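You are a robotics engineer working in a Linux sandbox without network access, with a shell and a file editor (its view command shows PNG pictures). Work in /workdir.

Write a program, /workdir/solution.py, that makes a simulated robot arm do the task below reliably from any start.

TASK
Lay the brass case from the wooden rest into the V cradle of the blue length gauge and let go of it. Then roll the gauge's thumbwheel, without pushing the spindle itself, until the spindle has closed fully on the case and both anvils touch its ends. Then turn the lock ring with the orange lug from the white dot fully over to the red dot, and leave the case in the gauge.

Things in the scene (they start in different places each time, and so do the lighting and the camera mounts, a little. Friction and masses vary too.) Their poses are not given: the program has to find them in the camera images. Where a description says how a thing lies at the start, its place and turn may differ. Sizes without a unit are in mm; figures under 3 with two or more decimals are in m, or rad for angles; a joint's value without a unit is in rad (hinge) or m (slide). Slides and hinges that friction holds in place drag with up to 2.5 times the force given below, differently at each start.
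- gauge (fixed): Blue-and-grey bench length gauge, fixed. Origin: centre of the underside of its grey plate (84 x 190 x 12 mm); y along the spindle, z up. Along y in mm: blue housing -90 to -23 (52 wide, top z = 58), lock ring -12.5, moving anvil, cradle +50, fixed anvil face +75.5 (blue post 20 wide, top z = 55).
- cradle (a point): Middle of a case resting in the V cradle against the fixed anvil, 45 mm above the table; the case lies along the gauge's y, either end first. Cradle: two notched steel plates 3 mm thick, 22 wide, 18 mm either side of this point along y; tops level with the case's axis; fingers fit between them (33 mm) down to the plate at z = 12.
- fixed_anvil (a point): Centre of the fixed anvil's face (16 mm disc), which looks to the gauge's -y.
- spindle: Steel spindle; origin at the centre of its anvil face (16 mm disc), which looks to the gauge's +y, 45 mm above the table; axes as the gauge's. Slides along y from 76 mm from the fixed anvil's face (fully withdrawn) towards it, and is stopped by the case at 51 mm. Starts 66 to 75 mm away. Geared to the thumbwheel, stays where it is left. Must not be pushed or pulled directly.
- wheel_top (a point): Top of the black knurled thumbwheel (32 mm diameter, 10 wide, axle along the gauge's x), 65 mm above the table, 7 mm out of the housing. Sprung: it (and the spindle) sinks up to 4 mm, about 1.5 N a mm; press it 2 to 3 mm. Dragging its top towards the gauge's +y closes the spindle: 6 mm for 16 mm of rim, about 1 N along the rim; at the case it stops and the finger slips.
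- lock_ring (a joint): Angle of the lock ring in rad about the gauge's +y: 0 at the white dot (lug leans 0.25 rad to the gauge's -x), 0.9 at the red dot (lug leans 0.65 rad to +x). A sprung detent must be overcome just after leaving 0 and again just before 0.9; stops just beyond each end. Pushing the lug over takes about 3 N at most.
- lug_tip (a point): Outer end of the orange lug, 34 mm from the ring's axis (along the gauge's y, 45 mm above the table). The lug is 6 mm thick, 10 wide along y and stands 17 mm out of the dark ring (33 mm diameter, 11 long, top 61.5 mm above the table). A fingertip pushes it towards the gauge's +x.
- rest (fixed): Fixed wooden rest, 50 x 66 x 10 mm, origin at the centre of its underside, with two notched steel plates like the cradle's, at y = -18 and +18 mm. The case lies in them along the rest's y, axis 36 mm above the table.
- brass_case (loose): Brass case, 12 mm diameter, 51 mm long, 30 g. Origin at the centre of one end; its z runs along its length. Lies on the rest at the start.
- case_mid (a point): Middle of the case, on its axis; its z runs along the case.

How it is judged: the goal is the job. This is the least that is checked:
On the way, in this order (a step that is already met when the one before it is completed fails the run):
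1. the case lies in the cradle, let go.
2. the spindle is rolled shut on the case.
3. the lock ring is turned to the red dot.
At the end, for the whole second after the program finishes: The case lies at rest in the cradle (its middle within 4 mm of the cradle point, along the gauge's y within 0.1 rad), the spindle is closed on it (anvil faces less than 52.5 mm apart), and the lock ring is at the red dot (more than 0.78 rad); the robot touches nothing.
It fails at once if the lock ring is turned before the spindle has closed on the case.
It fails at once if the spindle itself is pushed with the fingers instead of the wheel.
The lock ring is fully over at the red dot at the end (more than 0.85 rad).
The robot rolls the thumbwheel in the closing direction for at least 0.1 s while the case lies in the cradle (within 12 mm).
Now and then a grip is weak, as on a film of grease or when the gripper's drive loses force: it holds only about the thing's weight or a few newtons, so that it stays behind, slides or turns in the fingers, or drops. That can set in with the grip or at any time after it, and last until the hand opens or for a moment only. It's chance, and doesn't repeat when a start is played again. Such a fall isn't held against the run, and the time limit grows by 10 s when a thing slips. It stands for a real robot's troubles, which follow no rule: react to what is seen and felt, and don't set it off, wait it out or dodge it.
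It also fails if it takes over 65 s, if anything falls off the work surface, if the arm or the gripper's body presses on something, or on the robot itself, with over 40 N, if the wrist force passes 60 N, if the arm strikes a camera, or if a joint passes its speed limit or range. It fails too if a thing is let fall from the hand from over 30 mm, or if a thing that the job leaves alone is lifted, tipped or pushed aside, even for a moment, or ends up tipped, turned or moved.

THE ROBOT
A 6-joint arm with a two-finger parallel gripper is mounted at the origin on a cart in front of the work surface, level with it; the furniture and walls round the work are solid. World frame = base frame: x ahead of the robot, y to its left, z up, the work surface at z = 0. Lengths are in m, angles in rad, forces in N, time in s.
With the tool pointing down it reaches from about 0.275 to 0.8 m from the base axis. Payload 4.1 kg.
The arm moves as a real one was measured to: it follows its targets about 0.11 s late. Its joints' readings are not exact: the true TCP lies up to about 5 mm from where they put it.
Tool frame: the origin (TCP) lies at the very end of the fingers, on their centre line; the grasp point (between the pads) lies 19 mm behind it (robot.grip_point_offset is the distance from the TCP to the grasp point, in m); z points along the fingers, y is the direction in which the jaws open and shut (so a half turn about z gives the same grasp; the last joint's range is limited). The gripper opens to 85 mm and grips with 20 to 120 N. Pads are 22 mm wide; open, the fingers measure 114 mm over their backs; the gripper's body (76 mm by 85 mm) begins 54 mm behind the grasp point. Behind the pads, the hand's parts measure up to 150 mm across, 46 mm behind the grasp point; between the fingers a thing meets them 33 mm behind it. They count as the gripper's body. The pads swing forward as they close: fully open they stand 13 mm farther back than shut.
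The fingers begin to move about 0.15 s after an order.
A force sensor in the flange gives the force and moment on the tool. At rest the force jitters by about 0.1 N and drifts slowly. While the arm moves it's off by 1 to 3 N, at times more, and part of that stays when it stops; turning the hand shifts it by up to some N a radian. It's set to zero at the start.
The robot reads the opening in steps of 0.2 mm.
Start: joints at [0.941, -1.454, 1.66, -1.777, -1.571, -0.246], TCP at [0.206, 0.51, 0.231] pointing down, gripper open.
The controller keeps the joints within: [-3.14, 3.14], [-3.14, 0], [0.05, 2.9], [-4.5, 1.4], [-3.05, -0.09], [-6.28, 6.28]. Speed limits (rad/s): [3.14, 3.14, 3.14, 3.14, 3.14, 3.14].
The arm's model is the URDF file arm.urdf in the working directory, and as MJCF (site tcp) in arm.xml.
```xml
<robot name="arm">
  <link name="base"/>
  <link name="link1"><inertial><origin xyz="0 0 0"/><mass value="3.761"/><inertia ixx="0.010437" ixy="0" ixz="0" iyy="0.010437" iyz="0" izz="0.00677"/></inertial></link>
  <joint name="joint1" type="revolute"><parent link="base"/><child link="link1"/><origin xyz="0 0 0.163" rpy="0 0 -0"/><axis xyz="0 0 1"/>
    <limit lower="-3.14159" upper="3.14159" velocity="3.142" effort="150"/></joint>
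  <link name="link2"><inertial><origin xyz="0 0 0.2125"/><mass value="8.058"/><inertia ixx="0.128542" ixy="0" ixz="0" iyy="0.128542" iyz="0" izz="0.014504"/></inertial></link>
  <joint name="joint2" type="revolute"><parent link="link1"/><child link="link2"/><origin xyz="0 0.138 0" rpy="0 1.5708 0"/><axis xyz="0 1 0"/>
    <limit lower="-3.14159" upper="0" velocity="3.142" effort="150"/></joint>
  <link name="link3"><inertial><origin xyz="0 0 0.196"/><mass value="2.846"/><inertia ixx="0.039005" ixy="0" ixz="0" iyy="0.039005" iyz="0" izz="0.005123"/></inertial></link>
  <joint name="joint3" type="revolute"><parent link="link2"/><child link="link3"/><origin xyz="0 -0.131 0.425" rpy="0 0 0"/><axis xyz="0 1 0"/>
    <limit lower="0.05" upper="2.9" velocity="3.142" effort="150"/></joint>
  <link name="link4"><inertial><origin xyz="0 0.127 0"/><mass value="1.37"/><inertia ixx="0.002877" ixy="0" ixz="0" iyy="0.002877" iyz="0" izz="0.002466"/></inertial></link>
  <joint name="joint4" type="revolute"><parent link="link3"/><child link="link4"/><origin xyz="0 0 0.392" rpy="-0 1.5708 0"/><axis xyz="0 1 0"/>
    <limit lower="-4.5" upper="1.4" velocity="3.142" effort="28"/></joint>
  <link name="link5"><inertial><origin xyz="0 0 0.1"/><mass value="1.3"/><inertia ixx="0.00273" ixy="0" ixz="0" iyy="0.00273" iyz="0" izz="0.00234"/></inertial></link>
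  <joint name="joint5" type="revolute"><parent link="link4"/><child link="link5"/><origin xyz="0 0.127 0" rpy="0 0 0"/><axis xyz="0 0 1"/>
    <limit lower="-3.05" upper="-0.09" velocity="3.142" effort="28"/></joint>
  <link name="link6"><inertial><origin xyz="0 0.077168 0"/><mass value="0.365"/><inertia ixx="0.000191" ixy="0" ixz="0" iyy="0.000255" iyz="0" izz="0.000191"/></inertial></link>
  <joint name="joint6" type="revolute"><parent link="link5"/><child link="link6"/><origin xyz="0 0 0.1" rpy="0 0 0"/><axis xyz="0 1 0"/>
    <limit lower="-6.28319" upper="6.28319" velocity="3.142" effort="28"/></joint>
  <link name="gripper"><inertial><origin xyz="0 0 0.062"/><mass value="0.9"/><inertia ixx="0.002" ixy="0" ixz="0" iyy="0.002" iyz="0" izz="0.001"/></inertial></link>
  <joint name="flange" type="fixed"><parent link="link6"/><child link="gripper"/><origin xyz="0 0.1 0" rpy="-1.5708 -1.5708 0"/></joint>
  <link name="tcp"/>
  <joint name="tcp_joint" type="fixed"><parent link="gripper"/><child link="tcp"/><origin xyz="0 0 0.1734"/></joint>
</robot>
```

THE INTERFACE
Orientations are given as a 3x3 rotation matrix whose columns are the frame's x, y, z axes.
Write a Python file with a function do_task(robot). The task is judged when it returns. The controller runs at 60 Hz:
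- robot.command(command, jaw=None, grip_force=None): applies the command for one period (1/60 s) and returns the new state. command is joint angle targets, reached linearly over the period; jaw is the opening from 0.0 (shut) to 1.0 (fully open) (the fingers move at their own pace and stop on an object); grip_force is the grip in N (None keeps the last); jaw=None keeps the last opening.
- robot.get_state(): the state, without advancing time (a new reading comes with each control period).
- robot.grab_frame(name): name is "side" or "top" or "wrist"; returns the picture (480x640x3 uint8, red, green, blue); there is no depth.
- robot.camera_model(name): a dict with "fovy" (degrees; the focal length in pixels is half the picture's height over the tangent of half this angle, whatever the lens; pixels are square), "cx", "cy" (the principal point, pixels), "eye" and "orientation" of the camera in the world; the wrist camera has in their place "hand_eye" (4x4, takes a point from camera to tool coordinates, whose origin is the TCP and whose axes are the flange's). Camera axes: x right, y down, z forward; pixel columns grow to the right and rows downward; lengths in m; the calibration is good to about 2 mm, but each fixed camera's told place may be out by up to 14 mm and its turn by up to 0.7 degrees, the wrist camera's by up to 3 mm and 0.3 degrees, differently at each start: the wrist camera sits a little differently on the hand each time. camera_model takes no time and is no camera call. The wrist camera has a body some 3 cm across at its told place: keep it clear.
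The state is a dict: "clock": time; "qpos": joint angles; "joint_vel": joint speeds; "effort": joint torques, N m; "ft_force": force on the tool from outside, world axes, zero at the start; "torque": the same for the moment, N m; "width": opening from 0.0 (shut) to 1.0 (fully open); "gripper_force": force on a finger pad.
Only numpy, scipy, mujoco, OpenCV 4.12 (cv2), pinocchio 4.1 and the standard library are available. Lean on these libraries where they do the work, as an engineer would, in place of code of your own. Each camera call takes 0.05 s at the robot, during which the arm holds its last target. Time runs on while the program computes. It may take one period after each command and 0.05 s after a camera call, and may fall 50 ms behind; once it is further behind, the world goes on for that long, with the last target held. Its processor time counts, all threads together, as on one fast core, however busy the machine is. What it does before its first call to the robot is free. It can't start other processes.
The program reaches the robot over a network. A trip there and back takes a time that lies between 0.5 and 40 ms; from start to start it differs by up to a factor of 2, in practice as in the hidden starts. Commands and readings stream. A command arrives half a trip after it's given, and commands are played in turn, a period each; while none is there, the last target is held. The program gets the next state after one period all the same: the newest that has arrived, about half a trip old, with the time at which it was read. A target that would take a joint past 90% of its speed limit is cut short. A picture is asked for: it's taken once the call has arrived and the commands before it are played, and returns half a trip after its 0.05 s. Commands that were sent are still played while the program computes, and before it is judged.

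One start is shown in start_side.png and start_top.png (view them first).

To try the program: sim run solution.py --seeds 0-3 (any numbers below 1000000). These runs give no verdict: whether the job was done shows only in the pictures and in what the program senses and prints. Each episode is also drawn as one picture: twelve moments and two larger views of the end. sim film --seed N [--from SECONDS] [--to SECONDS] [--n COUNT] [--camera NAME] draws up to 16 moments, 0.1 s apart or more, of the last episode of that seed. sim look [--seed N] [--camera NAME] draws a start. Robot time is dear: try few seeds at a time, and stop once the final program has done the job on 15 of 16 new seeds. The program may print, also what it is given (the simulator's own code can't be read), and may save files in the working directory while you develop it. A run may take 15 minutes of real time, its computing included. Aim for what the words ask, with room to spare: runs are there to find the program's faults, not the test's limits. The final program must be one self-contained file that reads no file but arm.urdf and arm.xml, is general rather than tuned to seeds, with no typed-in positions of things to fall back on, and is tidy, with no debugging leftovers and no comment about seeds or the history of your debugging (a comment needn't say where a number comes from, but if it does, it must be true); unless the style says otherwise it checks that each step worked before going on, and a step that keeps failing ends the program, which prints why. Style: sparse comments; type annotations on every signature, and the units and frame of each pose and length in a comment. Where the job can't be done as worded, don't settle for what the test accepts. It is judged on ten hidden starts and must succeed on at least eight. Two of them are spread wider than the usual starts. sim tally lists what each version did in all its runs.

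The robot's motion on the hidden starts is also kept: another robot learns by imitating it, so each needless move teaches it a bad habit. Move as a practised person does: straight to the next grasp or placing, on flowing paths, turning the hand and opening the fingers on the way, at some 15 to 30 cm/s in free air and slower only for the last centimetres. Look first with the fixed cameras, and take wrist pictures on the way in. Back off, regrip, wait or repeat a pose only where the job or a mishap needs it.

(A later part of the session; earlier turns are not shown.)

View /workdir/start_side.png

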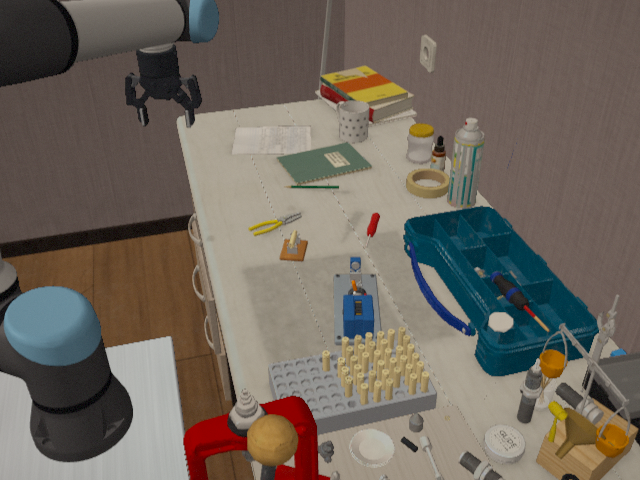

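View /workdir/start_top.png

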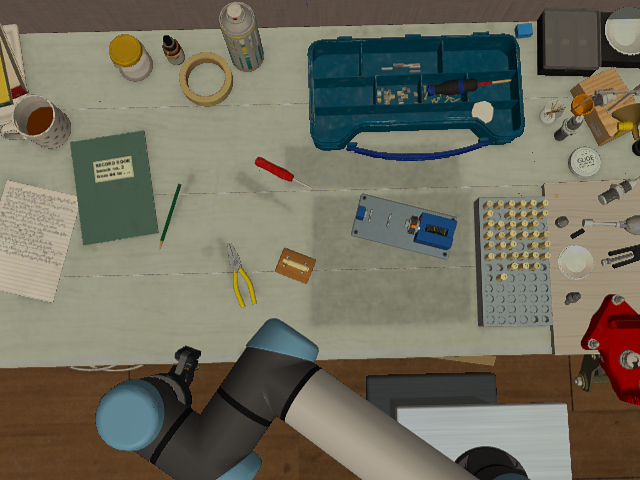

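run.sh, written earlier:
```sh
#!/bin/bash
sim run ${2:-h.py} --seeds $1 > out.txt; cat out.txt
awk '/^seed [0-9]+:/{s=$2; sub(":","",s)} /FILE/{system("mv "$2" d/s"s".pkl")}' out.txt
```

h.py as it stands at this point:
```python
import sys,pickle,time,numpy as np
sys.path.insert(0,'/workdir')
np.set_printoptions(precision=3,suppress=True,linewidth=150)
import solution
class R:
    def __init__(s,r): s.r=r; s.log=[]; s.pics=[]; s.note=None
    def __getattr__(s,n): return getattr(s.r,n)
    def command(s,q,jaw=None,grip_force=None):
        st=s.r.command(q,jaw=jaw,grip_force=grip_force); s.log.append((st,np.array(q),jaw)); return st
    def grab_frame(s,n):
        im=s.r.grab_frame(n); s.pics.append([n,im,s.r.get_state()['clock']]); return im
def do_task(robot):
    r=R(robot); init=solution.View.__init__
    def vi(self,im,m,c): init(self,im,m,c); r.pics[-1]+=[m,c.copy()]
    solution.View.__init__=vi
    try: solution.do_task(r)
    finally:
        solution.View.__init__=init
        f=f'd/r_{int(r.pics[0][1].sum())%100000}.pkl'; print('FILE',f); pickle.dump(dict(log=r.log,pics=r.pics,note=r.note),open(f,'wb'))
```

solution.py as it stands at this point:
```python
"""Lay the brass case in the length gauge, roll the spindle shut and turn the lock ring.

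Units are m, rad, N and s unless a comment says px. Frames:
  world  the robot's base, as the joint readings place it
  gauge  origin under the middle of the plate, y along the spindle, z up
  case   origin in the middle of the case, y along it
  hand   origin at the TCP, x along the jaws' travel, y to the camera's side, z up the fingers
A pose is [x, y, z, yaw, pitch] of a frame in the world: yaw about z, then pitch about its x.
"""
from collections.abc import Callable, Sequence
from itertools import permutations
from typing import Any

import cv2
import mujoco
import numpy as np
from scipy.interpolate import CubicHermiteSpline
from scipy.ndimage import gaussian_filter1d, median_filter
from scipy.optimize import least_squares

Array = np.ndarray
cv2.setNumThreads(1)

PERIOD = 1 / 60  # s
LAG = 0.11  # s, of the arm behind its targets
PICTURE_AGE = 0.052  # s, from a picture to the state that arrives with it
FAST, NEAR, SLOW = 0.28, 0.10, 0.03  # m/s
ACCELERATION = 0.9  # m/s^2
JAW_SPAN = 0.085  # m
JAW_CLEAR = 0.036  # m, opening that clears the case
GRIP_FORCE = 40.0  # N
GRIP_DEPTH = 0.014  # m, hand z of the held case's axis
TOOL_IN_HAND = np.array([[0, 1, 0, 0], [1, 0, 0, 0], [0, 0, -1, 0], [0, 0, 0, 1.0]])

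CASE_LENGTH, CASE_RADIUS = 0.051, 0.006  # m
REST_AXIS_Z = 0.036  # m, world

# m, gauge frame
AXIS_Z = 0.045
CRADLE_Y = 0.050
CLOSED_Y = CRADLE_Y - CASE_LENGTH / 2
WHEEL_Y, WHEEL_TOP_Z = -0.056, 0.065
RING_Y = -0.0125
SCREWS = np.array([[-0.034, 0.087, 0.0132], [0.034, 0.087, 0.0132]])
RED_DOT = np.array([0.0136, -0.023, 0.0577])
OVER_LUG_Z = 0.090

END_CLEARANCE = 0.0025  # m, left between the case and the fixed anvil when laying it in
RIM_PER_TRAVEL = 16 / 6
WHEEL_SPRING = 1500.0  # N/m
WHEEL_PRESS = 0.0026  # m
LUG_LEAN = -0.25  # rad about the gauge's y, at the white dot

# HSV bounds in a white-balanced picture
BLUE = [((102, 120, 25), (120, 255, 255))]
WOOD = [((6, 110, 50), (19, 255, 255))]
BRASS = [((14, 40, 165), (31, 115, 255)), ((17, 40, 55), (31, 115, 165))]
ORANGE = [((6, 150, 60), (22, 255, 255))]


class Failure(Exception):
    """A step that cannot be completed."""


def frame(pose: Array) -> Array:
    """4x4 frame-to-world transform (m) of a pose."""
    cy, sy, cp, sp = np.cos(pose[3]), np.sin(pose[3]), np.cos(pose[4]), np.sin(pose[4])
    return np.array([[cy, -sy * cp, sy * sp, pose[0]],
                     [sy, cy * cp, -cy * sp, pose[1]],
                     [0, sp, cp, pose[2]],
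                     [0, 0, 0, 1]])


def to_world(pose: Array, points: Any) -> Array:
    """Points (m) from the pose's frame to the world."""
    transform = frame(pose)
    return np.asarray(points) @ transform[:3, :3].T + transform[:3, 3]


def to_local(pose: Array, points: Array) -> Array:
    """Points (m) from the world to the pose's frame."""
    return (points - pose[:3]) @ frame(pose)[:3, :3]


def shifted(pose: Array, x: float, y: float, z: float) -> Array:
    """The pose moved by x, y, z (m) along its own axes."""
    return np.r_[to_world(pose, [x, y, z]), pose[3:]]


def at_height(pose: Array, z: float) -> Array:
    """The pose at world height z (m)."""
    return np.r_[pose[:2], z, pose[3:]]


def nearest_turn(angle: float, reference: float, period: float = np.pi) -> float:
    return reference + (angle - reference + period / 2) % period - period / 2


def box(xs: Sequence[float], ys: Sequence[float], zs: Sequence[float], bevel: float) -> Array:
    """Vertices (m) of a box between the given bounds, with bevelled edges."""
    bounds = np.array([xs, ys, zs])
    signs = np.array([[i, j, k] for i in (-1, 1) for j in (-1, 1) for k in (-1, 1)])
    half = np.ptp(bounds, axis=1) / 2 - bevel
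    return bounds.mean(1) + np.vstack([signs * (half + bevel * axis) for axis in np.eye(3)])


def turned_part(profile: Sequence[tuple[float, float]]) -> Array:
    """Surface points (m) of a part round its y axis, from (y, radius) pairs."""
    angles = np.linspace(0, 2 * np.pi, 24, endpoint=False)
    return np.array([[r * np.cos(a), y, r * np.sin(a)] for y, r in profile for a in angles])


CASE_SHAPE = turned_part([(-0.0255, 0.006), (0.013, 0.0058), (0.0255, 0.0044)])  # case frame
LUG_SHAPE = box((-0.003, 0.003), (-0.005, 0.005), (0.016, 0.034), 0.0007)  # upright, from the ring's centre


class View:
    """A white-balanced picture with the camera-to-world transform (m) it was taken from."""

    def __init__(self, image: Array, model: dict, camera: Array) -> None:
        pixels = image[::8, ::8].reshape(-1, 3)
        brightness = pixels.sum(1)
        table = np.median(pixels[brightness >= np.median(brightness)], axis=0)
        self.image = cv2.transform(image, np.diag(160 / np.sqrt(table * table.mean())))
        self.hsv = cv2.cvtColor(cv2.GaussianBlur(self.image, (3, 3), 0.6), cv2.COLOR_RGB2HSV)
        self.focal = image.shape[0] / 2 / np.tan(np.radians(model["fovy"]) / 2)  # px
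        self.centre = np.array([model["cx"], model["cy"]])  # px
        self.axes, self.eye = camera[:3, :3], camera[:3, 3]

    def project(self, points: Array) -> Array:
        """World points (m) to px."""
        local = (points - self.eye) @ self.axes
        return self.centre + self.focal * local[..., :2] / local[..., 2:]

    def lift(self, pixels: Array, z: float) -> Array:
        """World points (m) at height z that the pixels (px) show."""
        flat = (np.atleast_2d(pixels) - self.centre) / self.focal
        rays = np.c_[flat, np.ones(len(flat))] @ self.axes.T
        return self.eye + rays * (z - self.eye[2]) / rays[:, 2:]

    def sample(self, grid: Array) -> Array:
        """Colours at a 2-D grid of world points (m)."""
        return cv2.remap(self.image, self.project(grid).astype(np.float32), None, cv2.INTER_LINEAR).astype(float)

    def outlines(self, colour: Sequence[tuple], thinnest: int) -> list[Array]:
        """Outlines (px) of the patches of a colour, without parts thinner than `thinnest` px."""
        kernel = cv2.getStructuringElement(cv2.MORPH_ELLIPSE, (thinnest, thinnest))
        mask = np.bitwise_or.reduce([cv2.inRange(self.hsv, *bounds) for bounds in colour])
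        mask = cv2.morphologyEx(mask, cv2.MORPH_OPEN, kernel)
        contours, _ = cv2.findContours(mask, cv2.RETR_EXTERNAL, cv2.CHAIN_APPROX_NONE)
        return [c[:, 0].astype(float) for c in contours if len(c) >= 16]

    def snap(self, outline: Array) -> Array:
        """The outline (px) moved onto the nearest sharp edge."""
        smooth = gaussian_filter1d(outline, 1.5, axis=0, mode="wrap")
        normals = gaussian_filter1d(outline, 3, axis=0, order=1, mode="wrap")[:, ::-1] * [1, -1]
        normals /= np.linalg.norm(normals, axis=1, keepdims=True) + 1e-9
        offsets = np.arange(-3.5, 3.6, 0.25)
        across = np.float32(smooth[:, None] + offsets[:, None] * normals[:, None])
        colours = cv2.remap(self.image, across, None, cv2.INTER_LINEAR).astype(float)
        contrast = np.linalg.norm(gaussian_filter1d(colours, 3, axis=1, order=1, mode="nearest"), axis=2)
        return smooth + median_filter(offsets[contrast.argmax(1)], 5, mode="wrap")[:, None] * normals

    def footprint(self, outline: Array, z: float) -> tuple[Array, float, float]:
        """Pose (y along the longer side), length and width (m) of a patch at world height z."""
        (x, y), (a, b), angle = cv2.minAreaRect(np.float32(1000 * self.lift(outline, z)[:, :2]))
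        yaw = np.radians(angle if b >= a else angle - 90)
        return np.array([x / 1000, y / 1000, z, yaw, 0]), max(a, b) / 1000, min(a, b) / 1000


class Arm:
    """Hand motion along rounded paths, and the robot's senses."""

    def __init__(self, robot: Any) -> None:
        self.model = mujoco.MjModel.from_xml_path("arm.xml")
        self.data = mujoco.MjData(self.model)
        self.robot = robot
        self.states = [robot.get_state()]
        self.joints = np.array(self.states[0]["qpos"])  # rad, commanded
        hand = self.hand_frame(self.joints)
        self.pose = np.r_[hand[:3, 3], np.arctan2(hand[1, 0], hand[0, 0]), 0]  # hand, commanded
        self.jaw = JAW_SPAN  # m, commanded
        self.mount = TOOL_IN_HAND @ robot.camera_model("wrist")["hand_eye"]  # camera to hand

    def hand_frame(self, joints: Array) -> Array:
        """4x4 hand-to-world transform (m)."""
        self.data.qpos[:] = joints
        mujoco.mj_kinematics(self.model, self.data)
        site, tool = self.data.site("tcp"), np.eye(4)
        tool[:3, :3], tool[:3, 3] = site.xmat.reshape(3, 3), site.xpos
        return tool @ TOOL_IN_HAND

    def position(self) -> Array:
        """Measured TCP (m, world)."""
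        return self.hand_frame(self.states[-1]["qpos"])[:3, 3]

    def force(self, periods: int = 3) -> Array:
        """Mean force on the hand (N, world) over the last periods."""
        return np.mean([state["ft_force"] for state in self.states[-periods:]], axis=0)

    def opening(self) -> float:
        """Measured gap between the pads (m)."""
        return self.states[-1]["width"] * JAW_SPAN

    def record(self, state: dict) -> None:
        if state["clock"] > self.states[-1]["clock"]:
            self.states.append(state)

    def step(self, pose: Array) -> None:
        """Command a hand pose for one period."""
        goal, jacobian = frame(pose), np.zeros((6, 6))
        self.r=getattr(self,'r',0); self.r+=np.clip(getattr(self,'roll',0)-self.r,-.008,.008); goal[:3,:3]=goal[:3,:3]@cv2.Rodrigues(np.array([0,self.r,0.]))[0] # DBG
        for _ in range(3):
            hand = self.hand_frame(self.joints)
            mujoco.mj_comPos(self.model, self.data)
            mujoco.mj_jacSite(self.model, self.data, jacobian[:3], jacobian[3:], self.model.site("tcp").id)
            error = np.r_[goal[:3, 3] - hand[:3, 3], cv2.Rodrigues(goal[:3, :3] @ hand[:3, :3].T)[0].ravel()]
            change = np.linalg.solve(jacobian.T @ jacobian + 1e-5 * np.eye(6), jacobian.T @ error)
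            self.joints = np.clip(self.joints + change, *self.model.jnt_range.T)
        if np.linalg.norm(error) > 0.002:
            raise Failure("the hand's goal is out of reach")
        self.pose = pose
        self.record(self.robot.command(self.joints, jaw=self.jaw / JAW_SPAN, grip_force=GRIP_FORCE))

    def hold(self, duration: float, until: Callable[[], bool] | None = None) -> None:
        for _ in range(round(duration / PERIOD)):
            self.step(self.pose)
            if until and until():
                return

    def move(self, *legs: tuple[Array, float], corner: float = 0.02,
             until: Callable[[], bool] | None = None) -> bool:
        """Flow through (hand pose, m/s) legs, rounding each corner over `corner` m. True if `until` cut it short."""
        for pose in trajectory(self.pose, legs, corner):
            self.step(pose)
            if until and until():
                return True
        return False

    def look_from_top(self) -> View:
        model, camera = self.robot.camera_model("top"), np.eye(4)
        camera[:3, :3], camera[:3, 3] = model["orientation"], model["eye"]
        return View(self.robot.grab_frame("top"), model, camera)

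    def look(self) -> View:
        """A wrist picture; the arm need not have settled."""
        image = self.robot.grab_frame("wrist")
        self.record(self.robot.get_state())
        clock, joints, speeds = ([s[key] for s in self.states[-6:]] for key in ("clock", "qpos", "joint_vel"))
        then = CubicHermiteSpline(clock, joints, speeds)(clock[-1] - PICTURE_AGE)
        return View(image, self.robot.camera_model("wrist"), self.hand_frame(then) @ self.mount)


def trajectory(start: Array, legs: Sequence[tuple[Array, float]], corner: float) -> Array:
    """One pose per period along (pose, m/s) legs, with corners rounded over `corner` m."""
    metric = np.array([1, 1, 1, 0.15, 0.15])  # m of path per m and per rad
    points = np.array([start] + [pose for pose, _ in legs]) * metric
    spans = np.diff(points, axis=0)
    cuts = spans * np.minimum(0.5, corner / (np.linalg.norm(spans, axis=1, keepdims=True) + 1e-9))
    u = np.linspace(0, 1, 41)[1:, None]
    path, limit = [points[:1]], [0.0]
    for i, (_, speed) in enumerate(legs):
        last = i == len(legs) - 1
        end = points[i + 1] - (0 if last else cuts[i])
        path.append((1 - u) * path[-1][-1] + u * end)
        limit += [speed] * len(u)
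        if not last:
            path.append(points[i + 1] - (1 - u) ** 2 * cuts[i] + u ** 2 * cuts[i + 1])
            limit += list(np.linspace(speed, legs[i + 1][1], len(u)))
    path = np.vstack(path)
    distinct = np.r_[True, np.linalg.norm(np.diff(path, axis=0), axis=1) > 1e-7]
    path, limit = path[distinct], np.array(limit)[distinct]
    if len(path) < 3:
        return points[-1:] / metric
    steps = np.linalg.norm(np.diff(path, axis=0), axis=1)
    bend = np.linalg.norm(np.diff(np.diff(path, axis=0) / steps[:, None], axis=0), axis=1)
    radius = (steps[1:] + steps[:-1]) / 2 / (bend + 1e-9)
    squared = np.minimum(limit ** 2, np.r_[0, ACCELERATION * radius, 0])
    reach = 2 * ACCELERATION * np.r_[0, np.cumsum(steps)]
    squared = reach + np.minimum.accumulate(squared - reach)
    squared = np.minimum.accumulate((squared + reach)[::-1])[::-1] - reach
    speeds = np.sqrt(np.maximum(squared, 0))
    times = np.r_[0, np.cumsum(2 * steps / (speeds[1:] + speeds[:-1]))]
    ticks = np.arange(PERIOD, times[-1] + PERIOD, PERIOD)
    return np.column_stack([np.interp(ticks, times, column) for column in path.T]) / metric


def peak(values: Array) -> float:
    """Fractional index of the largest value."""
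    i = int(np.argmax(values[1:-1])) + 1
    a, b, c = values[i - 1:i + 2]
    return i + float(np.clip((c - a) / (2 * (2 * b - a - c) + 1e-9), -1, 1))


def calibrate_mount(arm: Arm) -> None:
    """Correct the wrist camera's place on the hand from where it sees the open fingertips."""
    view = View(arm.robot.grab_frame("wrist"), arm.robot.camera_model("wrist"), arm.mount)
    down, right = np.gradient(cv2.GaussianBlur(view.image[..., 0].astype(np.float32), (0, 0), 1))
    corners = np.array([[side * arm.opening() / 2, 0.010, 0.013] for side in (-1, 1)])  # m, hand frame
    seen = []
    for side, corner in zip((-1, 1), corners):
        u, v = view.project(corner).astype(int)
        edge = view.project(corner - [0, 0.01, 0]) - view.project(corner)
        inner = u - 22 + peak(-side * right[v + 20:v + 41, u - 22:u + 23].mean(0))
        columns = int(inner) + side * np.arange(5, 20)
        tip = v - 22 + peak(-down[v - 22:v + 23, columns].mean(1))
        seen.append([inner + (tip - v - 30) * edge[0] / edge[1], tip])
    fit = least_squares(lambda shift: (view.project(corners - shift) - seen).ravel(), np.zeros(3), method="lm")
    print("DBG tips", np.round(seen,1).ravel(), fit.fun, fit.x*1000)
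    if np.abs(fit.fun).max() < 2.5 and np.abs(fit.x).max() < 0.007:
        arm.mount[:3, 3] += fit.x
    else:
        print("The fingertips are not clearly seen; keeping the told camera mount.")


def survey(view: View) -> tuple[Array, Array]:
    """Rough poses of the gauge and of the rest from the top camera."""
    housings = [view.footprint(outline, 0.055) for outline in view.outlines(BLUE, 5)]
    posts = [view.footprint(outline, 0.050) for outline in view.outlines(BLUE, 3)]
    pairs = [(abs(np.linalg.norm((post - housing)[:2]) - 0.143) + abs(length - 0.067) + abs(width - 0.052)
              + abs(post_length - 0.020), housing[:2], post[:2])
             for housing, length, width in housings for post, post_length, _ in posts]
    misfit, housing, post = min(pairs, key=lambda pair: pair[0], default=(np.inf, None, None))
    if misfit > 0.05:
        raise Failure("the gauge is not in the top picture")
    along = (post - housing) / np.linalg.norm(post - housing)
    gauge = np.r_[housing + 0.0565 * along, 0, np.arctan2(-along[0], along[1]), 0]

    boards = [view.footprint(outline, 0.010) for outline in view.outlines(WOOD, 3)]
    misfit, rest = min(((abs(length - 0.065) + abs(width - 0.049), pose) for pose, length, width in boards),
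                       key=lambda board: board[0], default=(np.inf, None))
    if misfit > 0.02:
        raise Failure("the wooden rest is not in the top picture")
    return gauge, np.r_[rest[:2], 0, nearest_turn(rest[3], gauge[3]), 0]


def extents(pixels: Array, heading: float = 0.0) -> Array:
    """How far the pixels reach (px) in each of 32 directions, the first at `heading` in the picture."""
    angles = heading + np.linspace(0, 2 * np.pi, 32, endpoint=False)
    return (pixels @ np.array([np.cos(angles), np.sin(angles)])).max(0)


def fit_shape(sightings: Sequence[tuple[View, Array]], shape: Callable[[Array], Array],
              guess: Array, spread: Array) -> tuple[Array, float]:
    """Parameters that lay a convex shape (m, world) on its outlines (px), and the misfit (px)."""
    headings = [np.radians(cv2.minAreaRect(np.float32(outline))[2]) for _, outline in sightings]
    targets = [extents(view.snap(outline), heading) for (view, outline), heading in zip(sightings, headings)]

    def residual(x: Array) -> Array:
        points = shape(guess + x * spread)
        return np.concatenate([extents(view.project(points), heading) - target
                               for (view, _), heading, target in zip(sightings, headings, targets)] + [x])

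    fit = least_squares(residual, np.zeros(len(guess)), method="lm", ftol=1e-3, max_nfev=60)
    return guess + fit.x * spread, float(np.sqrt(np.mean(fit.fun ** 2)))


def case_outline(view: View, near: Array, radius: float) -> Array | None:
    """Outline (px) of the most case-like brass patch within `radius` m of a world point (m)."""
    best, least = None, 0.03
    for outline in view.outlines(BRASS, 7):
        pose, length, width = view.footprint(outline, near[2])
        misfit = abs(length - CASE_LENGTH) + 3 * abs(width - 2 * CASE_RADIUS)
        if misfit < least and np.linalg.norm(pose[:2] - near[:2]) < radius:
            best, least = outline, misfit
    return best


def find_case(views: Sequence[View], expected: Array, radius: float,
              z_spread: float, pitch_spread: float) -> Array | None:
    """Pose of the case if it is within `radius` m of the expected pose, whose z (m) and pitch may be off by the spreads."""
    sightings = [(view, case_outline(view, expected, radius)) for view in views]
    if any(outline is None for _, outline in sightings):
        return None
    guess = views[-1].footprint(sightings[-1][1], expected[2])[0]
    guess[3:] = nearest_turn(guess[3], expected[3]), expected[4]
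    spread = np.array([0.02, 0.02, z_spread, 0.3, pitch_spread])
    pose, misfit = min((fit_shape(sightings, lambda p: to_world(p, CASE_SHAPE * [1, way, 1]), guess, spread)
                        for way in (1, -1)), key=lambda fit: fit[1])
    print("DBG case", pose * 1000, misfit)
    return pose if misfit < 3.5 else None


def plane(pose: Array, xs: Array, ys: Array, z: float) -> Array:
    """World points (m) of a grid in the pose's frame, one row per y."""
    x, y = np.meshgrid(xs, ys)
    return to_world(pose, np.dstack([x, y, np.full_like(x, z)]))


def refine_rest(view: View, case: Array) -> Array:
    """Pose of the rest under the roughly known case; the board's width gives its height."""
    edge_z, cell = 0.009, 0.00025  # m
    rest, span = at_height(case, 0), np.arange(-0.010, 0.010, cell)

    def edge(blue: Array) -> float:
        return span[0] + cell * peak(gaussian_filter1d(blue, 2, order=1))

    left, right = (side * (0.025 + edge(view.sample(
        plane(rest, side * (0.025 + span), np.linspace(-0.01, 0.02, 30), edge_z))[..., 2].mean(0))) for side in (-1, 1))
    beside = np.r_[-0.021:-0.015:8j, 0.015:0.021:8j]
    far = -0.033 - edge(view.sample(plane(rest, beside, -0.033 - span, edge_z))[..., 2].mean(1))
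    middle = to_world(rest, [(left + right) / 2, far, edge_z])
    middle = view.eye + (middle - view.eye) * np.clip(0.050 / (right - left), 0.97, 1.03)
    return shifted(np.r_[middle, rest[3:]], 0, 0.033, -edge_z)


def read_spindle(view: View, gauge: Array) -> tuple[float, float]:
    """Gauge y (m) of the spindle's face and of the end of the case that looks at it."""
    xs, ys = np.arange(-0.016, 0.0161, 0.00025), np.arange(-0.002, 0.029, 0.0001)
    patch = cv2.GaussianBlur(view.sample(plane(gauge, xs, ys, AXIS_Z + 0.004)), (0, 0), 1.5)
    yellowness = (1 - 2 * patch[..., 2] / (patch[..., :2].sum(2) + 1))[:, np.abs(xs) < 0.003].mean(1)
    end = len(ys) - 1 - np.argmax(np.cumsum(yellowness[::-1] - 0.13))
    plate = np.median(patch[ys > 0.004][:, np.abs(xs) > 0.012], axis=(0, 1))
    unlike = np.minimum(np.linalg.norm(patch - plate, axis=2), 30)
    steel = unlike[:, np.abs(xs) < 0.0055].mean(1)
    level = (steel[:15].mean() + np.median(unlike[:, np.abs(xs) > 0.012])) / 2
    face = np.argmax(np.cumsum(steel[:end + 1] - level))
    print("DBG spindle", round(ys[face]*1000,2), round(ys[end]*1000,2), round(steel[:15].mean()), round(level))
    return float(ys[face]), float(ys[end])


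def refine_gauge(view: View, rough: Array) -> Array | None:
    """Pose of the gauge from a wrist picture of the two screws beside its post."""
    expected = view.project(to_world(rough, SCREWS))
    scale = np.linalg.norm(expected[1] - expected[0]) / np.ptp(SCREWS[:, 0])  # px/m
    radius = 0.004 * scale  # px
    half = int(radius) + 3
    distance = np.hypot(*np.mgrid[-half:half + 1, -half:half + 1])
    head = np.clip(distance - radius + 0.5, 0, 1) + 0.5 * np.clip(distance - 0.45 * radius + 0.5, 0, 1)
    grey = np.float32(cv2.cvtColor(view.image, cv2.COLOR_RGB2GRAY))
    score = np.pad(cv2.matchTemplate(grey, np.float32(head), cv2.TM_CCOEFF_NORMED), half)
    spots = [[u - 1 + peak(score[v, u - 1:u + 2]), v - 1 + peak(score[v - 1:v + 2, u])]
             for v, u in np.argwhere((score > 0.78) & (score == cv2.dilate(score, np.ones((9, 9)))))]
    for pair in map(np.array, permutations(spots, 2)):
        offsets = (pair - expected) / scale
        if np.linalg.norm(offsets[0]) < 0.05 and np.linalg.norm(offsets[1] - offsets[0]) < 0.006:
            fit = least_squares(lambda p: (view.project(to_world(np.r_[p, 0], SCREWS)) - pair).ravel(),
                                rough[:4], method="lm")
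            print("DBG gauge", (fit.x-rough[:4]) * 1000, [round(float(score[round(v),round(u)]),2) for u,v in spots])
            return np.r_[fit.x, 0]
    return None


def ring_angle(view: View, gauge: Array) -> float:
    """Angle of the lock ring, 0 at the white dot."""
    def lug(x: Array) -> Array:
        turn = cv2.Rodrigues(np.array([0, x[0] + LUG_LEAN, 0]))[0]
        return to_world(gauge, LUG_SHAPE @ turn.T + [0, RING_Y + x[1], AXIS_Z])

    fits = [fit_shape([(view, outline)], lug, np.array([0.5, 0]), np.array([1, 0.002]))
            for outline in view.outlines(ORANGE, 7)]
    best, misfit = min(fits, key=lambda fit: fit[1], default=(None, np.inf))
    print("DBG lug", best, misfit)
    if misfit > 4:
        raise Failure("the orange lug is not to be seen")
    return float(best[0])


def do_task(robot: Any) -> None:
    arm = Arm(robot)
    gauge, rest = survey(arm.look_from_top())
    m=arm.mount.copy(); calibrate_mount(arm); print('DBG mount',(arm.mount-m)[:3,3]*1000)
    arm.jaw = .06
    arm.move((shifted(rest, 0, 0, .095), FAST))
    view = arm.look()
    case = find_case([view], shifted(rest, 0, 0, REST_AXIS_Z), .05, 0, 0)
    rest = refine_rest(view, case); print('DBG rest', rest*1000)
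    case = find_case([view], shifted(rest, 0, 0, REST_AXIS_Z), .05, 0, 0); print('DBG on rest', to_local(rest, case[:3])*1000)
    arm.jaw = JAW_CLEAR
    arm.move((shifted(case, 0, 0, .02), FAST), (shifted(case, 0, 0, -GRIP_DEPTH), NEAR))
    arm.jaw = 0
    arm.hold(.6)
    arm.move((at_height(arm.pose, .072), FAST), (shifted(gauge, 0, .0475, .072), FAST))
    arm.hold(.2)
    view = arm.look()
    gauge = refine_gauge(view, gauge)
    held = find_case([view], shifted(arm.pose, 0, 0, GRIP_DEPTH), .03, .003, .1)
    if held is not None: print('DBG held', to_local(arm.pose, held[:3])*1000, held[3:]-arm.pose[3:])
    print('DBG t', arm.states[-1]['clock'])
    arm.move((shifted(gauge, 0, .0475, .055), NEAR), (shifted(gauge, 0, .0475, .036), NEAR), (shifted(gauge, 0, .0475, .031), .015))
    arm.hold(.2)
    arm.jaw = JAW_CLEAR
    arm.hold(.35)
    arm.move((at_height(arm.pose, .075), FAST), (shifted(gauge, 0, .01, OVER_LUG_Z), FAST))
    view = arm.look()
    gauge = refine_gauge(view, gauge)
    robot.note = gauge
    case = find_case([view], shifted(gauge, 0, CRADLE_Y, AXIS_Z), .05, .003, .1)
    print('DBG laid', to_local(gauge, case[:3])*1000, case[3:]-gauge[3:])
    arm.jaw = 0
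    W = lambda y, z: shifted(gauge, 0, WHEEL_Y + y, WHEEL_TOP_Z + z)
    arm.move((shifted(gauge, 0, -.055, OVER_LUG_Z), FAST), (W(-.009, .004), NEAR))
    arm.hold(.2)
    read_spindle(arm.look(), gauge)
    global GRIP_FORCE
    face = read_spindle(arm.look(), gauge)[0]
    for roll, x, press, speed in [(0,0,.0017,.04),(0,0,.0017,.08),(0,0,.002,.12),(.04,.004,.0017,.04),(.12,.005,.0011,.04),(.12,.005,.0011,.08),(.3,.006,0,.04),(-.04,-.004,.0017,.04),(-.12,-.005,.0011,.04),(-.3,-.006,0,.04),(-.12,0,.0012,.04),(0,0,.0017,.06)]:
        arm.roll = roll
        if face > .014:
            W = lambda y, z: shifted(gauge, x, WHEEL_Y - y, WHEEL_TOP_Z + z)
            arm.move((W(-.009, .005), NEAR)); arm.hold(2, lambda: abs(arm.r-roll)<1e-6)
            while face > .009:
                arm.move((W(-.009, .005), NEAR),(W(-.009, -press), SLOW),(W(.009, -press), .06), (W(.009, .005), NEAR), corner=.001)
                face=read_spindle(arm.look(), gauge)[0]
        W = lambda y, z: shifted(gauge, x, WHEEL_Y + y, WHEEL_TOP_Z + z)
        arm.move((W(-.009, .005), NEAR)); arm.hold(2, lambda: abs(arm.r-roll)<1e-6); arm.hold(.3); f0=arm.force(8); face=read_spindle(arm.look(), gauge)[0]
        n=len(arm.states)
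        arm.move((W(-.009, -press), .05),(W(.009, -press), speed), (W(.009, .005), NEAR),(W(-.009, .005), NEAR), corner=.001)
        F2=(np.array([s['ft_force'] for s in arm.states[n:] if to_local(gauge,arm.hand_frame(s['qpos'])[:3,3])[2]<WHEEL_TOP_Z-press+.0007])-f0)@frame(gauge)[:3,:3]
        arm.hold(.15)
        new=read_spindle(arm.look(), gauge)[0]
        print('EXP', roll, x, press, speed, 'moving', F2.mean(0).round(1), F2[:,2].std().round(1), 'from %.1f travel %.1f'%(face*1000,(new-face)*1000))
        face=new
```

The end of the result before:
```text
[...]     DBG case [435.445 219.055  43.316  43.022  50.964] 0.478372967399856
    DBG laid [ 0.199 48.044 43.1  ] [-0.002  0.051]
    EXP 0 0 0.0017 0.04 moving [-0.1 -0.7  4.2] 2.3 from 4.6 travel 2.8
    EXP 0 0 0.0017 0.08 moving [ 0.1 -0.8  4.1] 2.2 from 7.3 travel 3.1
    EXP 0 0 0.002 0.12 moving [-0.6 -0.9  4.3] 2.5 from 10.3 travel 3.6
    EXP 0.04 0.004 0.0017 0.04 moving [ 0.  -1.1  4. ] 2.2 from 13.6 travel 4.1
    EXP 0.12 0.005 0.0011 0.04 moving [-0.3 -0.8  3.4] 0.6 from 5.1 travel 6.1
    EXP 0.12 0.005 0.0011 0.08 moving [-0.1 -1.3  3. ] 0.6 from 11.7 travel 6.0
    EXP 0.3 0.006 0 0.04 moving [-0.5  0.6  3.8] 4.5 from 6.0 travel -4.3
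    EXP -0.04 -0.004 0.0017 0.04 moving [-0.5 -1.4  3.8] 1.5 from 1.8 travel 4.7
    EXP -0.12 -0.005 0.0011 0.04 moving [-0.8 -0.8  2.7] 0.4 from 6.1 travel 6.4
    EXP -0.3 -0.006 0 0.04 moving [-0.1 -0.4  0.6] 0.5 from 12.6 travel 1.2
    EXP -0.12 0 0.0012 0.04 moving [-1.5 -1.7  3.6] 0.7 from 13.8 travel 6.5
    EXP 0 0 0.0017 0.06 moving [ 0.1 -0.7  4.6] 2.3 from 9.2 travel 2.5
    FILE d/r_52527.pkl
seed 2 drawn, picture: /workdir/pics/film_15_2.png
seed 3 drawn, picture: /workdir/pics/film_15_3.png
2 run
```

```bash
cd /workdir; python - <<'E'
s=open('solution.py').read()
def rep(a,b,n=1):
    global s
    assert s.count(a)==n,(a,s.count(a))
    s=s.replace(a,b)
s=s[:s.index("def do_task")]
s='\n'.join(l for l in s.split('\n') if 'DBG' not in l)
rep("A pose is [x, y, z, yaw, pitch] of a frame in the world: yaw about z, then pitch about its x.","A pose is [x, y, z, yaw, pitch, roll] of a frame, in the world unless said otherwise:\nyaw about z, then pitch about its own x, then roll about its own y.")
rep("from itertools","from copy import copy\nfrom itertools")
rep("LAG = 0.11  # s, of the arm behind its targets\n","")
rep("0.052  # s","0.053  # s")
rep("FAST, NEAR, SLOW = 0.28, 0.10, 0.03  # m/s","FAST, NEAR, GLANCE, SLOW = 0.28, 0.12, 0.06, 0.02  # m/s")
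a=s.index("REST_AXIS_Z ="); b=s.index("# HSV bounds")
s=s[:a]+'''
# m, rest frame; a solid is (half width, y from, y to, top z)
REST_AXIS_Z = 0.036
REST_SOLIDS = [(0.025, -0.033, 0.033, 0.010), (0.011, -0.0195, -0.0165, 0.036), (0.011, 0.0165, 0.0195, 0.036)]

# m, gauge frame
AXIS_Z = 0.045
CRADLE_Y = 0.050
LAYING_Y = CRADLE_Y - 0.0022
CLOSED_Y = CRADLE_Y - CASE_LENGTH / 2
RING_Y = -0.0125
WHEEL_TOUCH = (-0.002, -0.056, 0.0662)  # TCP when the leaning fingertip meets the wheel's top
OVER_POST_Z, OVER_LUG_Z = 0.072, 0.092
SCREWS = np.array([[-0.034, 0.087, 0.0132], [0.034, 0.087, 0.0132]])
GAUGE_SOLIDS = [(0.042, -0.095, 0.095, 0.012), (0.026, -0.090, -0.018, 0.065), (0.017, -0.018, -0.004, 0.079),
                (0.010, -0.004, 0.012, 0.056), (0.011, 0.0305, 0.0335, 0.045), (0.011, 0.0665, 0.0695, 0.045),
                (0.010, 0.0755, 0.0935, 0.055)]

RIM_PER_TRAVEL = 16 / 6
WHEEL_SPRING = 1500.0  # N/m
WHEEL_PRESS = 0.0026  # m
LONGEST_STROKE = 0.026  # m
FINGER_LEAN = -0.12  # rad of roll; a fingertip lying flat on the wheel chatters and slips
LUG_LEAN = -0.25  # rad about the gauge's y, at the white dot

'''+s[b:]
rep("  case   origin","  rest   origin under the middle of the board, y along the case on it, z up\n  case   origin")
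a=s.index("    cy, sy, cp"); b=s.index("def to_world")
s=s[:a]+'''    (cy, cp, cr), (sy, sp, sr) = np.cos(pose[3:]), np.sin(pose[3:])
    return np.array([[cy * cr - sy * sp * sr, -sy * cp, cy * sr + sy * sp * cr, pose[0]],
                     [sy * cr + cy * sp * sr, cy * cp, sy * sr - cy * sp * cr, pose[1]],
                     [-cp * sr, sp, cp * cr, pose[2]],
                     [0, 0, 0, 1]])


'''+s[b:]
rep("reference: float, period: float = np.pi) -> float:\n    return reference + (angle - reference + period / 2) % period - period / 2",'reference: float) -> float:\n    """The angle, give or take half turns, that is nearest the reference."""\n    return reference + (angle - reference + np.pi / 2) % np.pi - np.pi / 2')
rep("z, yaw, 0])","z, yaw, 0, 0])")
rep("hand[0, 0]), 0]","hand[0, 0]), 0, 0]")
rep("along[1]), 0]","along[1]), 0, 0]")
rep("gauge[3]), 0]","gauge[3]), 0, 0]")
rep("np.r_[p, 0]","np.r_[p, 0, 0]"); rep("np.r_[fit.x, 0]","np.r_[fit.x, 0, 0]")
rep("guess[3:] = near","guess[3:5] = near")
rep('''lambda p: to_world(p, CASE_SHAPE * [1, way, 1]), guess, spread)
                        for way''','''lambda p: to_world(np.r_[p, 0], CASE_SHAPE * [1, way, 1]),
                                  guess[:5], spread) for way''')
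rep("return pose if misfit < 3.5","return np.r_[pose, 0] if misfit < 3.5")
rep('"""Pose of the case if it is within `radius` m of the expected pose, whose z (m) and pitch may be off by the spreads."""','"""Pose of the case within `radius` m of the expected pose, whose z (m) and pitch may be off by the spreads."""')
rep("edge_z, cell = 0.009,","edge_z, cell = 0.008,")
rep("    def project(",'''    def placed(self, camera: Array) -> "View":
        """The same picture in another frame, given the camera-to-frame transform (m)."""
        view = copy(self)
        view.axes, view.eye = camera[:3, :3], camera[:3, 3]
        return view

    def project(''')
rep("        self.jaw = JAW_SPAN  # m, commanded\n","        self.speed = 0.0  # m/s, at the end of the last move\n        self.jaw = JAW_SPAN  # m, commanded\n")
a=s.index("    def position("); b=s.index("    def force(")
s=s[:a]+s[b:]
rep("    def record(",'''    def empty(self) -> bool:
        return self.opening() < CASE_RADIUS

    def squeezing(self) -> bool:
        return self.states[-1]["gripper_force"] > GRIP_FORCE / 2

    def guard(self, limit: float) -> Callable[[], bool]:
        """A test for the force having changed by over `limit` N from now."""
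        before = self.force(10)
        return lambda: bool(np.linalg.norm(self.force() - before) > limit)

    def record(''')
a=s.index("    def move("); b=s.index("    def look_from_top")
s=s[:a]+'''    def move(self, *legs: tuple[Array, float], corner: float = 0.02, end_speed: float = 0.0,
             until: Callable[[], bool] | None = None) -> bool:
        """Flow through (hand pose, m/s) legs, rounding corners over `corner` m. True if `until` cut it short."""
        poses = trajectory(self.pose, legs, corner, self.speed, end_speed)
        self.speed = 0.0
        for pose in poses:
            self.step(pose)
            if until and until():
                return True
        self.speed = end_speed
        return False

    def give_way(self) -> None:
        """Take the target back to where the hand was stopped."""
        self.move((np.r_[self.hand_frame(self.states[-1]["qpos"])[:3, 3], self.pose[3:]], FAST))

'''+s[b:]
rep('''corner: float) -> Array:
    """One pose per period along (pose, m/s) legs, with corners rounded over `corner` m."""''','''corner: float,
               start_speed: float, end_speed: float) -> Array:
    """One pose per period along (pose, m/s) legs, with corners rounded over `corner` m; speeds in m/s."""''')
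rep("[points[:1]], [0.0]","[points[:1]], [start_speed]")
rep("np.r_[0, ACCELERATION * radius, 0]","np.r_[start_speed ** 2, ACCELERATION * radius, end_speed ** 2]")
s+='''def hand_underside(opening: float) -> Array:
    """Points (m, hand frame) under the pads as they close from an opening (m), and under the parts behind them."""
    pad = opening / 2
    tiers = [(0.005, pad + 0.008, 0.012, 0), (pad, pad + 0.015, 0.009, 0.004), (pad, pad + 0.035, 0.020, 0.035),
             (0, 0.075, 0.020, 0.060), (0, 0.043, 0.040, 0.070)]  # x from, x to, half width in y, z
    return np.vstack([plane(np.zeros(6), side * np.linspace(inner, outer, 8), np.linspace(-half, half, 13), z)
                      for inner, outer, half, z in tiers for side in (-1, 1)]).reshape(-1, 3)


class Job:
    """The steps of the task, with the poses of the gauge and the rest as last seen."""

    def __init__(self, arm: Arm) -> None:
        self.arm = arm
        self.gauge, self.rest = survey(arm.look_from_top())
        calibrate_mount(arm)

    def clear_of_fixtures(self, hand: Array, opening: float) -> Array:
        """The hand pose, raised as far as needed to clear table, rest and gauge with this opening (m)."""
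        points = to_world(hand, hand_underside(opening))
        depth = self.rest[2] - points[:, 2].min()
        for fixture, solids in ((self.rest, REST_SOLIDS), (self.gauge, GAUGE_SOLIDS)):
            x, y, z = to_local(fixture, points).T
            for half, start, stop, top in solids:
                depth = np.max(top - z[(np.abs(x) < half) & (y > start) & (y < stop)], initial=depth)
        return at_height(hand, hand[2] + max(depth + 0.002, 0))

    def fingertip(self, x: float, y: float, z: float) -> Array:
        """Pose of the leaning hand with its TCP at x, y, z (m, gauge frame)."""
        return shifted(self.gauge, x, y, z) + [0, 0, 0, 0, 0, FINGER_LEAN]

    def reach_for_rest(self) -> Array | None:
        """Go over the rest; returns the pose of the case on it."""
        self.arm.jaw = 0.06
        self.arm.move((shifted(self.rest, 0, 0, 0.095), FAST), end_speed=GLANCE)
        view = self.arm.look()
        case = find_case([view], shifted(self.rest, 0, 0, REST_AXIS_Z), 0.06, 0.002, 0)
        if case is None:
            return None
        rest = refine_rest(view, case)
        self.gauge[:3] += rest[:3] - self.rest[:3]  # the top camera errs alike on both
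        self.rest = rest
        return find_case([view], shifted(rest, 0, 0, REST_AXIS_Z), 0.02, 0, 0)

    def spot_case(self) -> Array | None:
        """Rough pose of a stray case as the wrist camera, or else the top camera, sees it."""
        for look, thinnest in ((self.arm.look, 7), (self.arm.look_from_top, 3)):
            view, below = look(), at_height(self.arm.pose, 0.02)
            outline = case_outline(view, below, 0.35, thinnest)
            if outline is not None:
                return view.footprint(outline, below[2])[0]
        return None

    def search(self) -> Array:
        """Go over a case that has got away; returns its pose once it lies still."""
        arm = self.arm
        arm.jaw = 0.06
        arm.move((np.r_[arm.pose[:2], 0.13, arm.pose[3], 0, 0], FAST))
        for _ in range(8):
            rough = self.spot_case()
            if rough is None:
                arm.move((np.r_[(2 * self.gauge[:2] + self.rest[:2]) / 3, 0.24, self.gauge[3:]], FAST))
                continue
            rough[3] = nearest_turn(rough[3], self.gauge[3])
            first = arm.look()
            arm.move((at_height(rough, 0.095), FAST))
            second = arm.look()
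            arm.hold(0.25)
            third = arm.look()
            before, now = (find_case([view], rough, 0.1, 0.02, 0) for view in (second, third))
            if before is None or now is None or abs(to_local(before, now[:3])[0]) > 0.001:
                continue
            case = find_case([first, third], now, 0.03, 0.02, 0.5)
            if case is not None:
                return case
        raise Failure("the case has got away and is not seen lying still")

    def grasp(self, case: Array) -> bool:
        """Take the case at this pose, as near its middle and as deep as its surroundings allow."""
        arm = self.arm
        options = []
        for opening in (JAW_CLEAR, 0.018):
            for along in np.linspace(-0.012, 0.012, 17):
                point = to_world(case, [0, along, 0])
                hand = self.clear_of_fixtures(np.r_[point - [0, 0, GRIP_DEPTH], case[3], 0, 0], opening)
                depth = point[2] - hand[2]
                options.append((depth - 0.3 * abs(along) + 0.1 * opening, depth, opening, hand))
        _, depth, arm.jaw, hand = max(options, key=lambda option: option[0])
        if depth < 0:
            raise Failure("the case lies where the fingers cannot get round it")
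        opening = arm.jaw
        above = at_height(hand, max(case[2] + 0.022, 0.06))
        if arm.move((above, FAST), (at_height(hand, hand[2] + 0.008), NEAR), (hand, GLANCE),
                    corner=0.012, until=arm.guard(8)):
            arm.give_way()
        else:
            arm.jaw = 0
            arm.hold(0.6, until=arm.squeezing)
            if not arm.empty() and arm.opening() < 2 * CASE_RADIUS + 0.002:
                return True
            self.let_go(opening)
        arm.move((above, FAST), end_speed=NEAR)
        return False

    def let_go(self, opening: float) -> None:
        """Open the jaws to this width (m)."""
        self.arm.jaw = opening
        self.arm.hold(0.5, until=lambda: self.arm.opening() > 0.016 and not self.arm.squeezing())

    def carry_to_cradle(self) -> bool:
        """Lay the held case in the cradle and let go; false if it is lost on the way."""
        arm = self.arm
        from_post_side = to_local(self.gauge, arm.pose[:3])[1] > CLOSED_Y
        lookout = shifted(self.gauge, 0, 0.065, OVER_POST_Z if from_post_side else OVER_LUG_Z)
        snagged = arm.guard(15)
        if arm.move((at_height(arm.pose, lookout[2]), FAST), (lookout, FAST), end_speed=GLANCE,
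                    until=lambda: arm.empty() or snagged()):
            if snagged():
                arm.give_way()
                self.let_go(JAW_CLEAR)
            arm.move((at_height(arm.pose, lookout[2]), FAST), end_speed=NEAR)
            return False
        view = self.look_at_gauge()
        held = self.case_in_hand(view)
        hand = shifted(self.gauge, 0, LAYING_Y, AXIS_Z)
        hand[4] = np.clip(-held[4], -0.3, 0.3)
        hand = self.clear_of_fixtures(shifted(hand, 0, -held[1], -held[2]), JAW_CLEAR)
        droop = CASE_LENGTH / 2 * abs(np.sin(hand[4] + held[4]))  # m
        touched = arm.guard(5)
        if arm.move((at_height(hand, max(hand[2] + droop + 0.028, OVER_POST_Z - 0.006)), FAST),
                    (at_height(hand, hand[2] + droop + 0.005), NEAR), (hand, SLOW),
                    corner=0.012, until=lambda: arm.empty() or touched()):
            arm.give_way()
        self.let_go(JAW_CLEAR)
        return True

    def look_at_gauge(self) -> View:
        for _ in range(3):
            view = self.arm.look()
            gauge = refine_gauge(view, self.gauge)
            if gauge is not None:
                self.gauge = gauge
                return view
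        raise Failure("the gauge's screws are not in the wrist picture")

    def case_in_hand(self, view: View) -> Array:
        """Pose of the held case in the hand frame."""
        views, meant = [view.placed(self.arm.mount)], np.array([0, 0, GRIP_DEPTH, 0, 0, 0])
        held = find_case(views, meant, 0.03, 0.005, 0.3)
        if held is not None and abs(held[2] - GRIP_DEPTH) < 0.003 and abs(held[4]) < 0.1:
            held = find_case(views, meant, 0.03, 0, 0)
        return meant if held is None else held

    def leave_cradle(self) -> bool:
        """Rise towards the wheel, checking on the way that the case lies in the cradle."""
        arm = self.arm
        arm.move((at_height(arm.pose, OVER_POST_Z), FAST), (shifted(self.gauge, 0, 0.015, OVER_LUG_Z), FAST),
                 end_speed=GLANCE)
        view = self.look_at_gauge()
        case = find_case([view], shifted(self.gauge, 0, LAYING_Y, AXIS_Z), 0.02, 0, 0)
        if case is None:
            return False
        x, y, _ = to_local(self.gauge, case[:3])
        return abs(x) < 0.002 and abs(y - LAYING_Y) < 0.004 and abs(case[3] - self.gauge[3]) < 0.07

    def lay_case(self) -> None:
        case = self.reach_for_rest()
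        for _ in range(5):
            if not self.grasp(self.search() if case is None else case):
                print("The grasp missed the case.")
            elif not self.carry_to_cradle():
                print("The case slipped from the fingers.")
            elif not self.leave_cradle():
                print("The case does not lie in the cradle.")
            else:
                return
            case = None
        raise Failure("the case could not be laid in the cradle")

    def wheel_load(self, states: Sequence[dict], z: float) -> float:
        """Mean upward force (N) in a stroke at gauge height z (m), less that in the air just before."""
        heights = np.array([self.arm.hand_frame(s["qpos"])[2, 3] for s in states]) - self.gauge[2] - z
        forces = np.array([s["ft_force"][2] for s in states])
        return float(forces[heights < heights.min() + 0.0003].mean() - forces[heights > 0.004][-20:].mean())

    def close_spindle(self) -> None:
        arm = self.arm
        arm.jaw = 0
        x, middle, touch = WHEEL_TOUCH
        low, high = touch - WHEEL_PRESS, touch + 0.004  # m, gauge z
        approach = [(self.fingertip(x, RING_Y - 0.025, OVER_LUG_Z), FAST)]
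        face = 0.0  # m, gauge y
        for _ in range(10):
            rim = 1.1 * RIM_PER_TRAVEL * max(CLOSED_Y - face, 0) + 0.006  # m, with some to spare
            strokes = np.ceil(rim / LONGEST_STROKE)
            half = (LONGEST_STROKE if approach else rim / strokes) / 2
            start = len(arm.states)
            blocked = arm.move(*approach, (self.fingertip(x, middle - half, high), FAST),
                               (self.fingertip(x, middle - half, low), 0.04),
                               (self.fingertip(x, middle + half, low), 0.05),
                               (self.fingertip(x, middle + half, high), GLANCE),
                               corner=0.002, until=arm.guard(12))
            approach = []
            if blocked:
                low += 0.001
                arm.move((at_height(arm.pose, self.gauge[2] + high), NEAR))
                continue
            low += np.clip(self.wheel_load(arm.states[start:], low) / WHEEL_SPRING - WHEEL_PRESS, -0.001, 0.001) / 2
            face, case_end = read_spindle(arm.look(), self.gauge)
            if case_end > CLOSED_Y + 0.003:
                raise Failure("the case has left the cradle")
            if strokes == 1 and face > CLOSED_Y - 0.0007 and case_end - face < 0.0005:
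                return
        raise Failure("the spindle does not close on the case")

    def turn_lock(self) -> None:
        arm = self.arm
        clear_x, stop_x, z = -0.027, 0.0088, 0.0687  # m, TCP in the gauge frame
        for attempt in range(3):
            end_x = stop_x + 0.0015 * attempt
            arm.move((self.fingertip(clear_x, RING_Y - 0.022, z + 0.002), FAST),
                     (self.fingertip(clear_x, RING_Y, z), NEAR),
                     (self.fingertip(end_x - 0.004, RING_Y, z), 0.05), (self.fingertip(end_x, RING_Y, z), SLOW),
                     corner=0.006, until=arm.guard(10))
            arm.hold(0.15)
            arm.move((self.fingertip(0, RING_Y, z + 0.008), NEAR), (self.fingertip(-0.003, -0.028, OVER_LUG_Z), FAST))
            if ring_angle(arm.look(), self.gauge) > 0.86:
                return
        raise Failure("the lock ring does not stay at the red dot")


def do_task(robot: Any) -> None:
    try:
        job = Job(Arm(robot))
        job.lay_case()
        job.close_spindle()
        job.turn_lock()
    except Failure as failure:
        print(f"Stopped: {failure}.")
'''
rep("near: Array, radius: float) -> Array | None","near: Array, radius: float, thinnest: int = 7) -> Array | None")
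rep("outlines(BRASS, 7)","outlines(BRASS, thinnest)")
rep("JAW_CLEAR = 0.036","JAW_CLEAR = 0.030")
open('solution.py','w').write(s)
h=open('h.py').read()
h=h.replace("def do_task(robot):\n    r=R(robot);",'''CUR={}
def wrap(o,n,fmt):
    f=getattr(o,n)
    def g(*a,**k):
        v=f(*a,**k); r=CUR['r']
        if o is solution.Job: r.note=a[0].gauge; r.job=a[0]
        print('%.2f'%r.r.get_state()['clock'],n,fmt(v,a)); return v
    setattr(o,n,g)
mm=lambda v,a: None if v is None else (np.array(v)*1000).round(1)
J=solution.Job
wrap(J,'reach_for_rest',lambda v,a:None if v is None else (mm(solution.to_local(a[0].rest,v[:3]),0),mm(a[0].rest[:4],0),mm(a[0].gauge[:4],0)))
for n in('case_in_hand','search','spot_case'): wrap(J,n,mm)
wrap(J,'leave_cradle',lambda v,a:(v,mm(a[0].gauge[:4],0),None if CUR['c'] is None else mm(solution.to_local(a[0].gauge,CUR['c'][:3]),0)))
wrap(J,'wheel_load',lambda v,a:(round(v,1),round(a[2]*1000,1)))
wrap(solution,'read_spindle',mm); wrap(solution,'ring_angle',mm)
fc=solution.find_case
def fc2(*a): CUR['c']=fc(*a); return CUR['c']
solution.find_case=fc2
def do_task(robot):
    r=CUR['r']=R(robot);''')
open('h.py','w').write(h)
E
./run.sh 1-3
```

```text
seed 1: stopped at 0.17 s: the program stopped with an error, or used up its computing time (0.17 s)
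  peaks (forces smoothed over 0.04 s; joint_speed as a share of its limit): {'wrist_N': 0.02, 'joint_speed': 0.0}
  printed:
    Traceback (most recent call last):
      File "/workdir/h.py", line 34, in do_task
        try: solution.do_task(r)
             ~~~~~~~~~~~~~~~~^^^
      File "/workdir/solution.py", line 719, in do_task
        job.lay_case()
        ~~~~~~~~~~~~^^
      File "/workdir/solution.py", line 651, in lay_case
        case = self.reach_for_rest()
      File "/workdir/h.py", line 16, in g
        v=f(*a,**k); r=CUR['r']
      File "/workdir/solution.py", line 519, in reach_for_rest
        self.arm.move((shifted(self.rest, 0, 0, 0.095), FAST), end_speed=GLANCE)
        ~~~~~~~~~~~~~^^^^^^^^^^^^^^^^^^^^^^^^^^^^^^^^^^^^^^^^^^^^^^^^^^^^^^^^^^^
      File "/workdir/solution.py", line 257, in move
        poses = trajectory(self.pose, legs, corner, self.speed, end_speed)
      File "/workdir/solution.py", line 288, in trajectory
        points = np.array([start] + [pose for pose, _ in legs]) * metric
                 ~~~~~~~~~~~~~~~~~~~~~~~~~~~~~~~~~~~~~~~~~~~~~~~^~~~~~~~
    ValueError: operands could not be broadcast together with shapes (2,6) (5,) 
    FILE d/r_8852.pkl
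seed 2: stopped at 0.17 s: the program stopped with an error, or used up its computing time (0.17 s)
  peaks (forces smoothed over 0.04 s; joint_speed as a share of its limit): {'wrist_N': 0.02, 'joint_speed': 0.0}
  printed:
    Traceback (most recent call last):
      File "/workdir/h.py", line 34, in do_task
        try: solution.do_task(r)
             ~~~~~~~~~~~~~~~~^^^
      File "/workdir/solution.py", line 719, in do_task
        job.lay_case()
        ~~~~~~~~~~~~^^
      File "/workdir/solution.py", line 651, in lay_case
        case = self.reach_for_rest()
      File "/workdir/h.py", line 16, in g
        v=f(*a,**k); r=CUR['r']
      File "/workdir/solution.py", line 519, in reach_for_rest
        self.arm.move((shifted(self.rest, 0, 0, 0.095), FAST), end_speed=GLANCE)
        ~~~~~~~~~~~~~^^^^^^^^^^^^^^^^^^^^^^^^^^^^^^^^^^^^^^^^^^^^^^^^^^^^^^^^^^^
      File "/workdir/solution.py", line 257, in move
        poses = trajectory(self.pose, legs, corner, self.speed, end_speed)
      File "/workdir/solution.py", line 288, in trajectory
        points = np.array([start] + [pose for pose, _ in legs]) * metric
                 ~~~~~~~~~~~~~~~~~~~~~~~~~~~~~~~~~~~~~~~~~~~~~~~^~~~~~~~
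    ValueError: operands could not be broadcast together with shapes (2,6) (5,) 
    FILE d/r_91176.pkl
seed 3: stopped at 0.15 s: the program stopped with an error, or used up its computing time (0.15 s)
  peaks (forces smoothed over 0.04 s; joint_speed as a share of its limit): {'wrist_N': 0.02, 'joint_speed': 0.0}
  printed:
    Traceback (most recent call last):
      File "/workdir/h.py", line 34, in do_task
        try: solution.do_task(r)
             ~~~~~~~~~~~~~~~~^^^
      File "/workdir/solution.py", line 719, in do_task
        job.lay_case()
        ~~~~~~~~~~~~^^
      File "/workdir/solution.py", line 651, in lay_case
        case = self.reach_for_rest()
      File "/workdir/h.py", line 16, in g
        v=f(*a,**k); r=CUR['r']
      File "/workdir/solution.py", line 519, in reach_for_rest
        self.arm.move((shifted(self.rest, 0, 0, 0.095), FAST), end_speed=GLANCE)
        ~~~~~~~~~~~~~^^^^^^^^^^^^^^^^^^^^^^^^^^^^^^^^^^^^^^^^^^^^^^^^^^^^^^^^^^^
      File "/workdir/solution.py", line 257, in move
        poses = trajectory(self.pose, legs, corner, self.speed, end_speed)
      File "/workdir/solution.py", line 288, in trajectory
        points = np.array([start] + [pose for pose, _ in legs]) * metric
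                 ~~~~~~~~~~~~~~~~~~~~~~~~~~~~~~~~~~~~~~~~~~~~~~~^~~~~~~~
    ValueError: operands could not be broadcast together with shapes (2,6) (5,) 
    FILE d/r_52527.pkl
3 run
```

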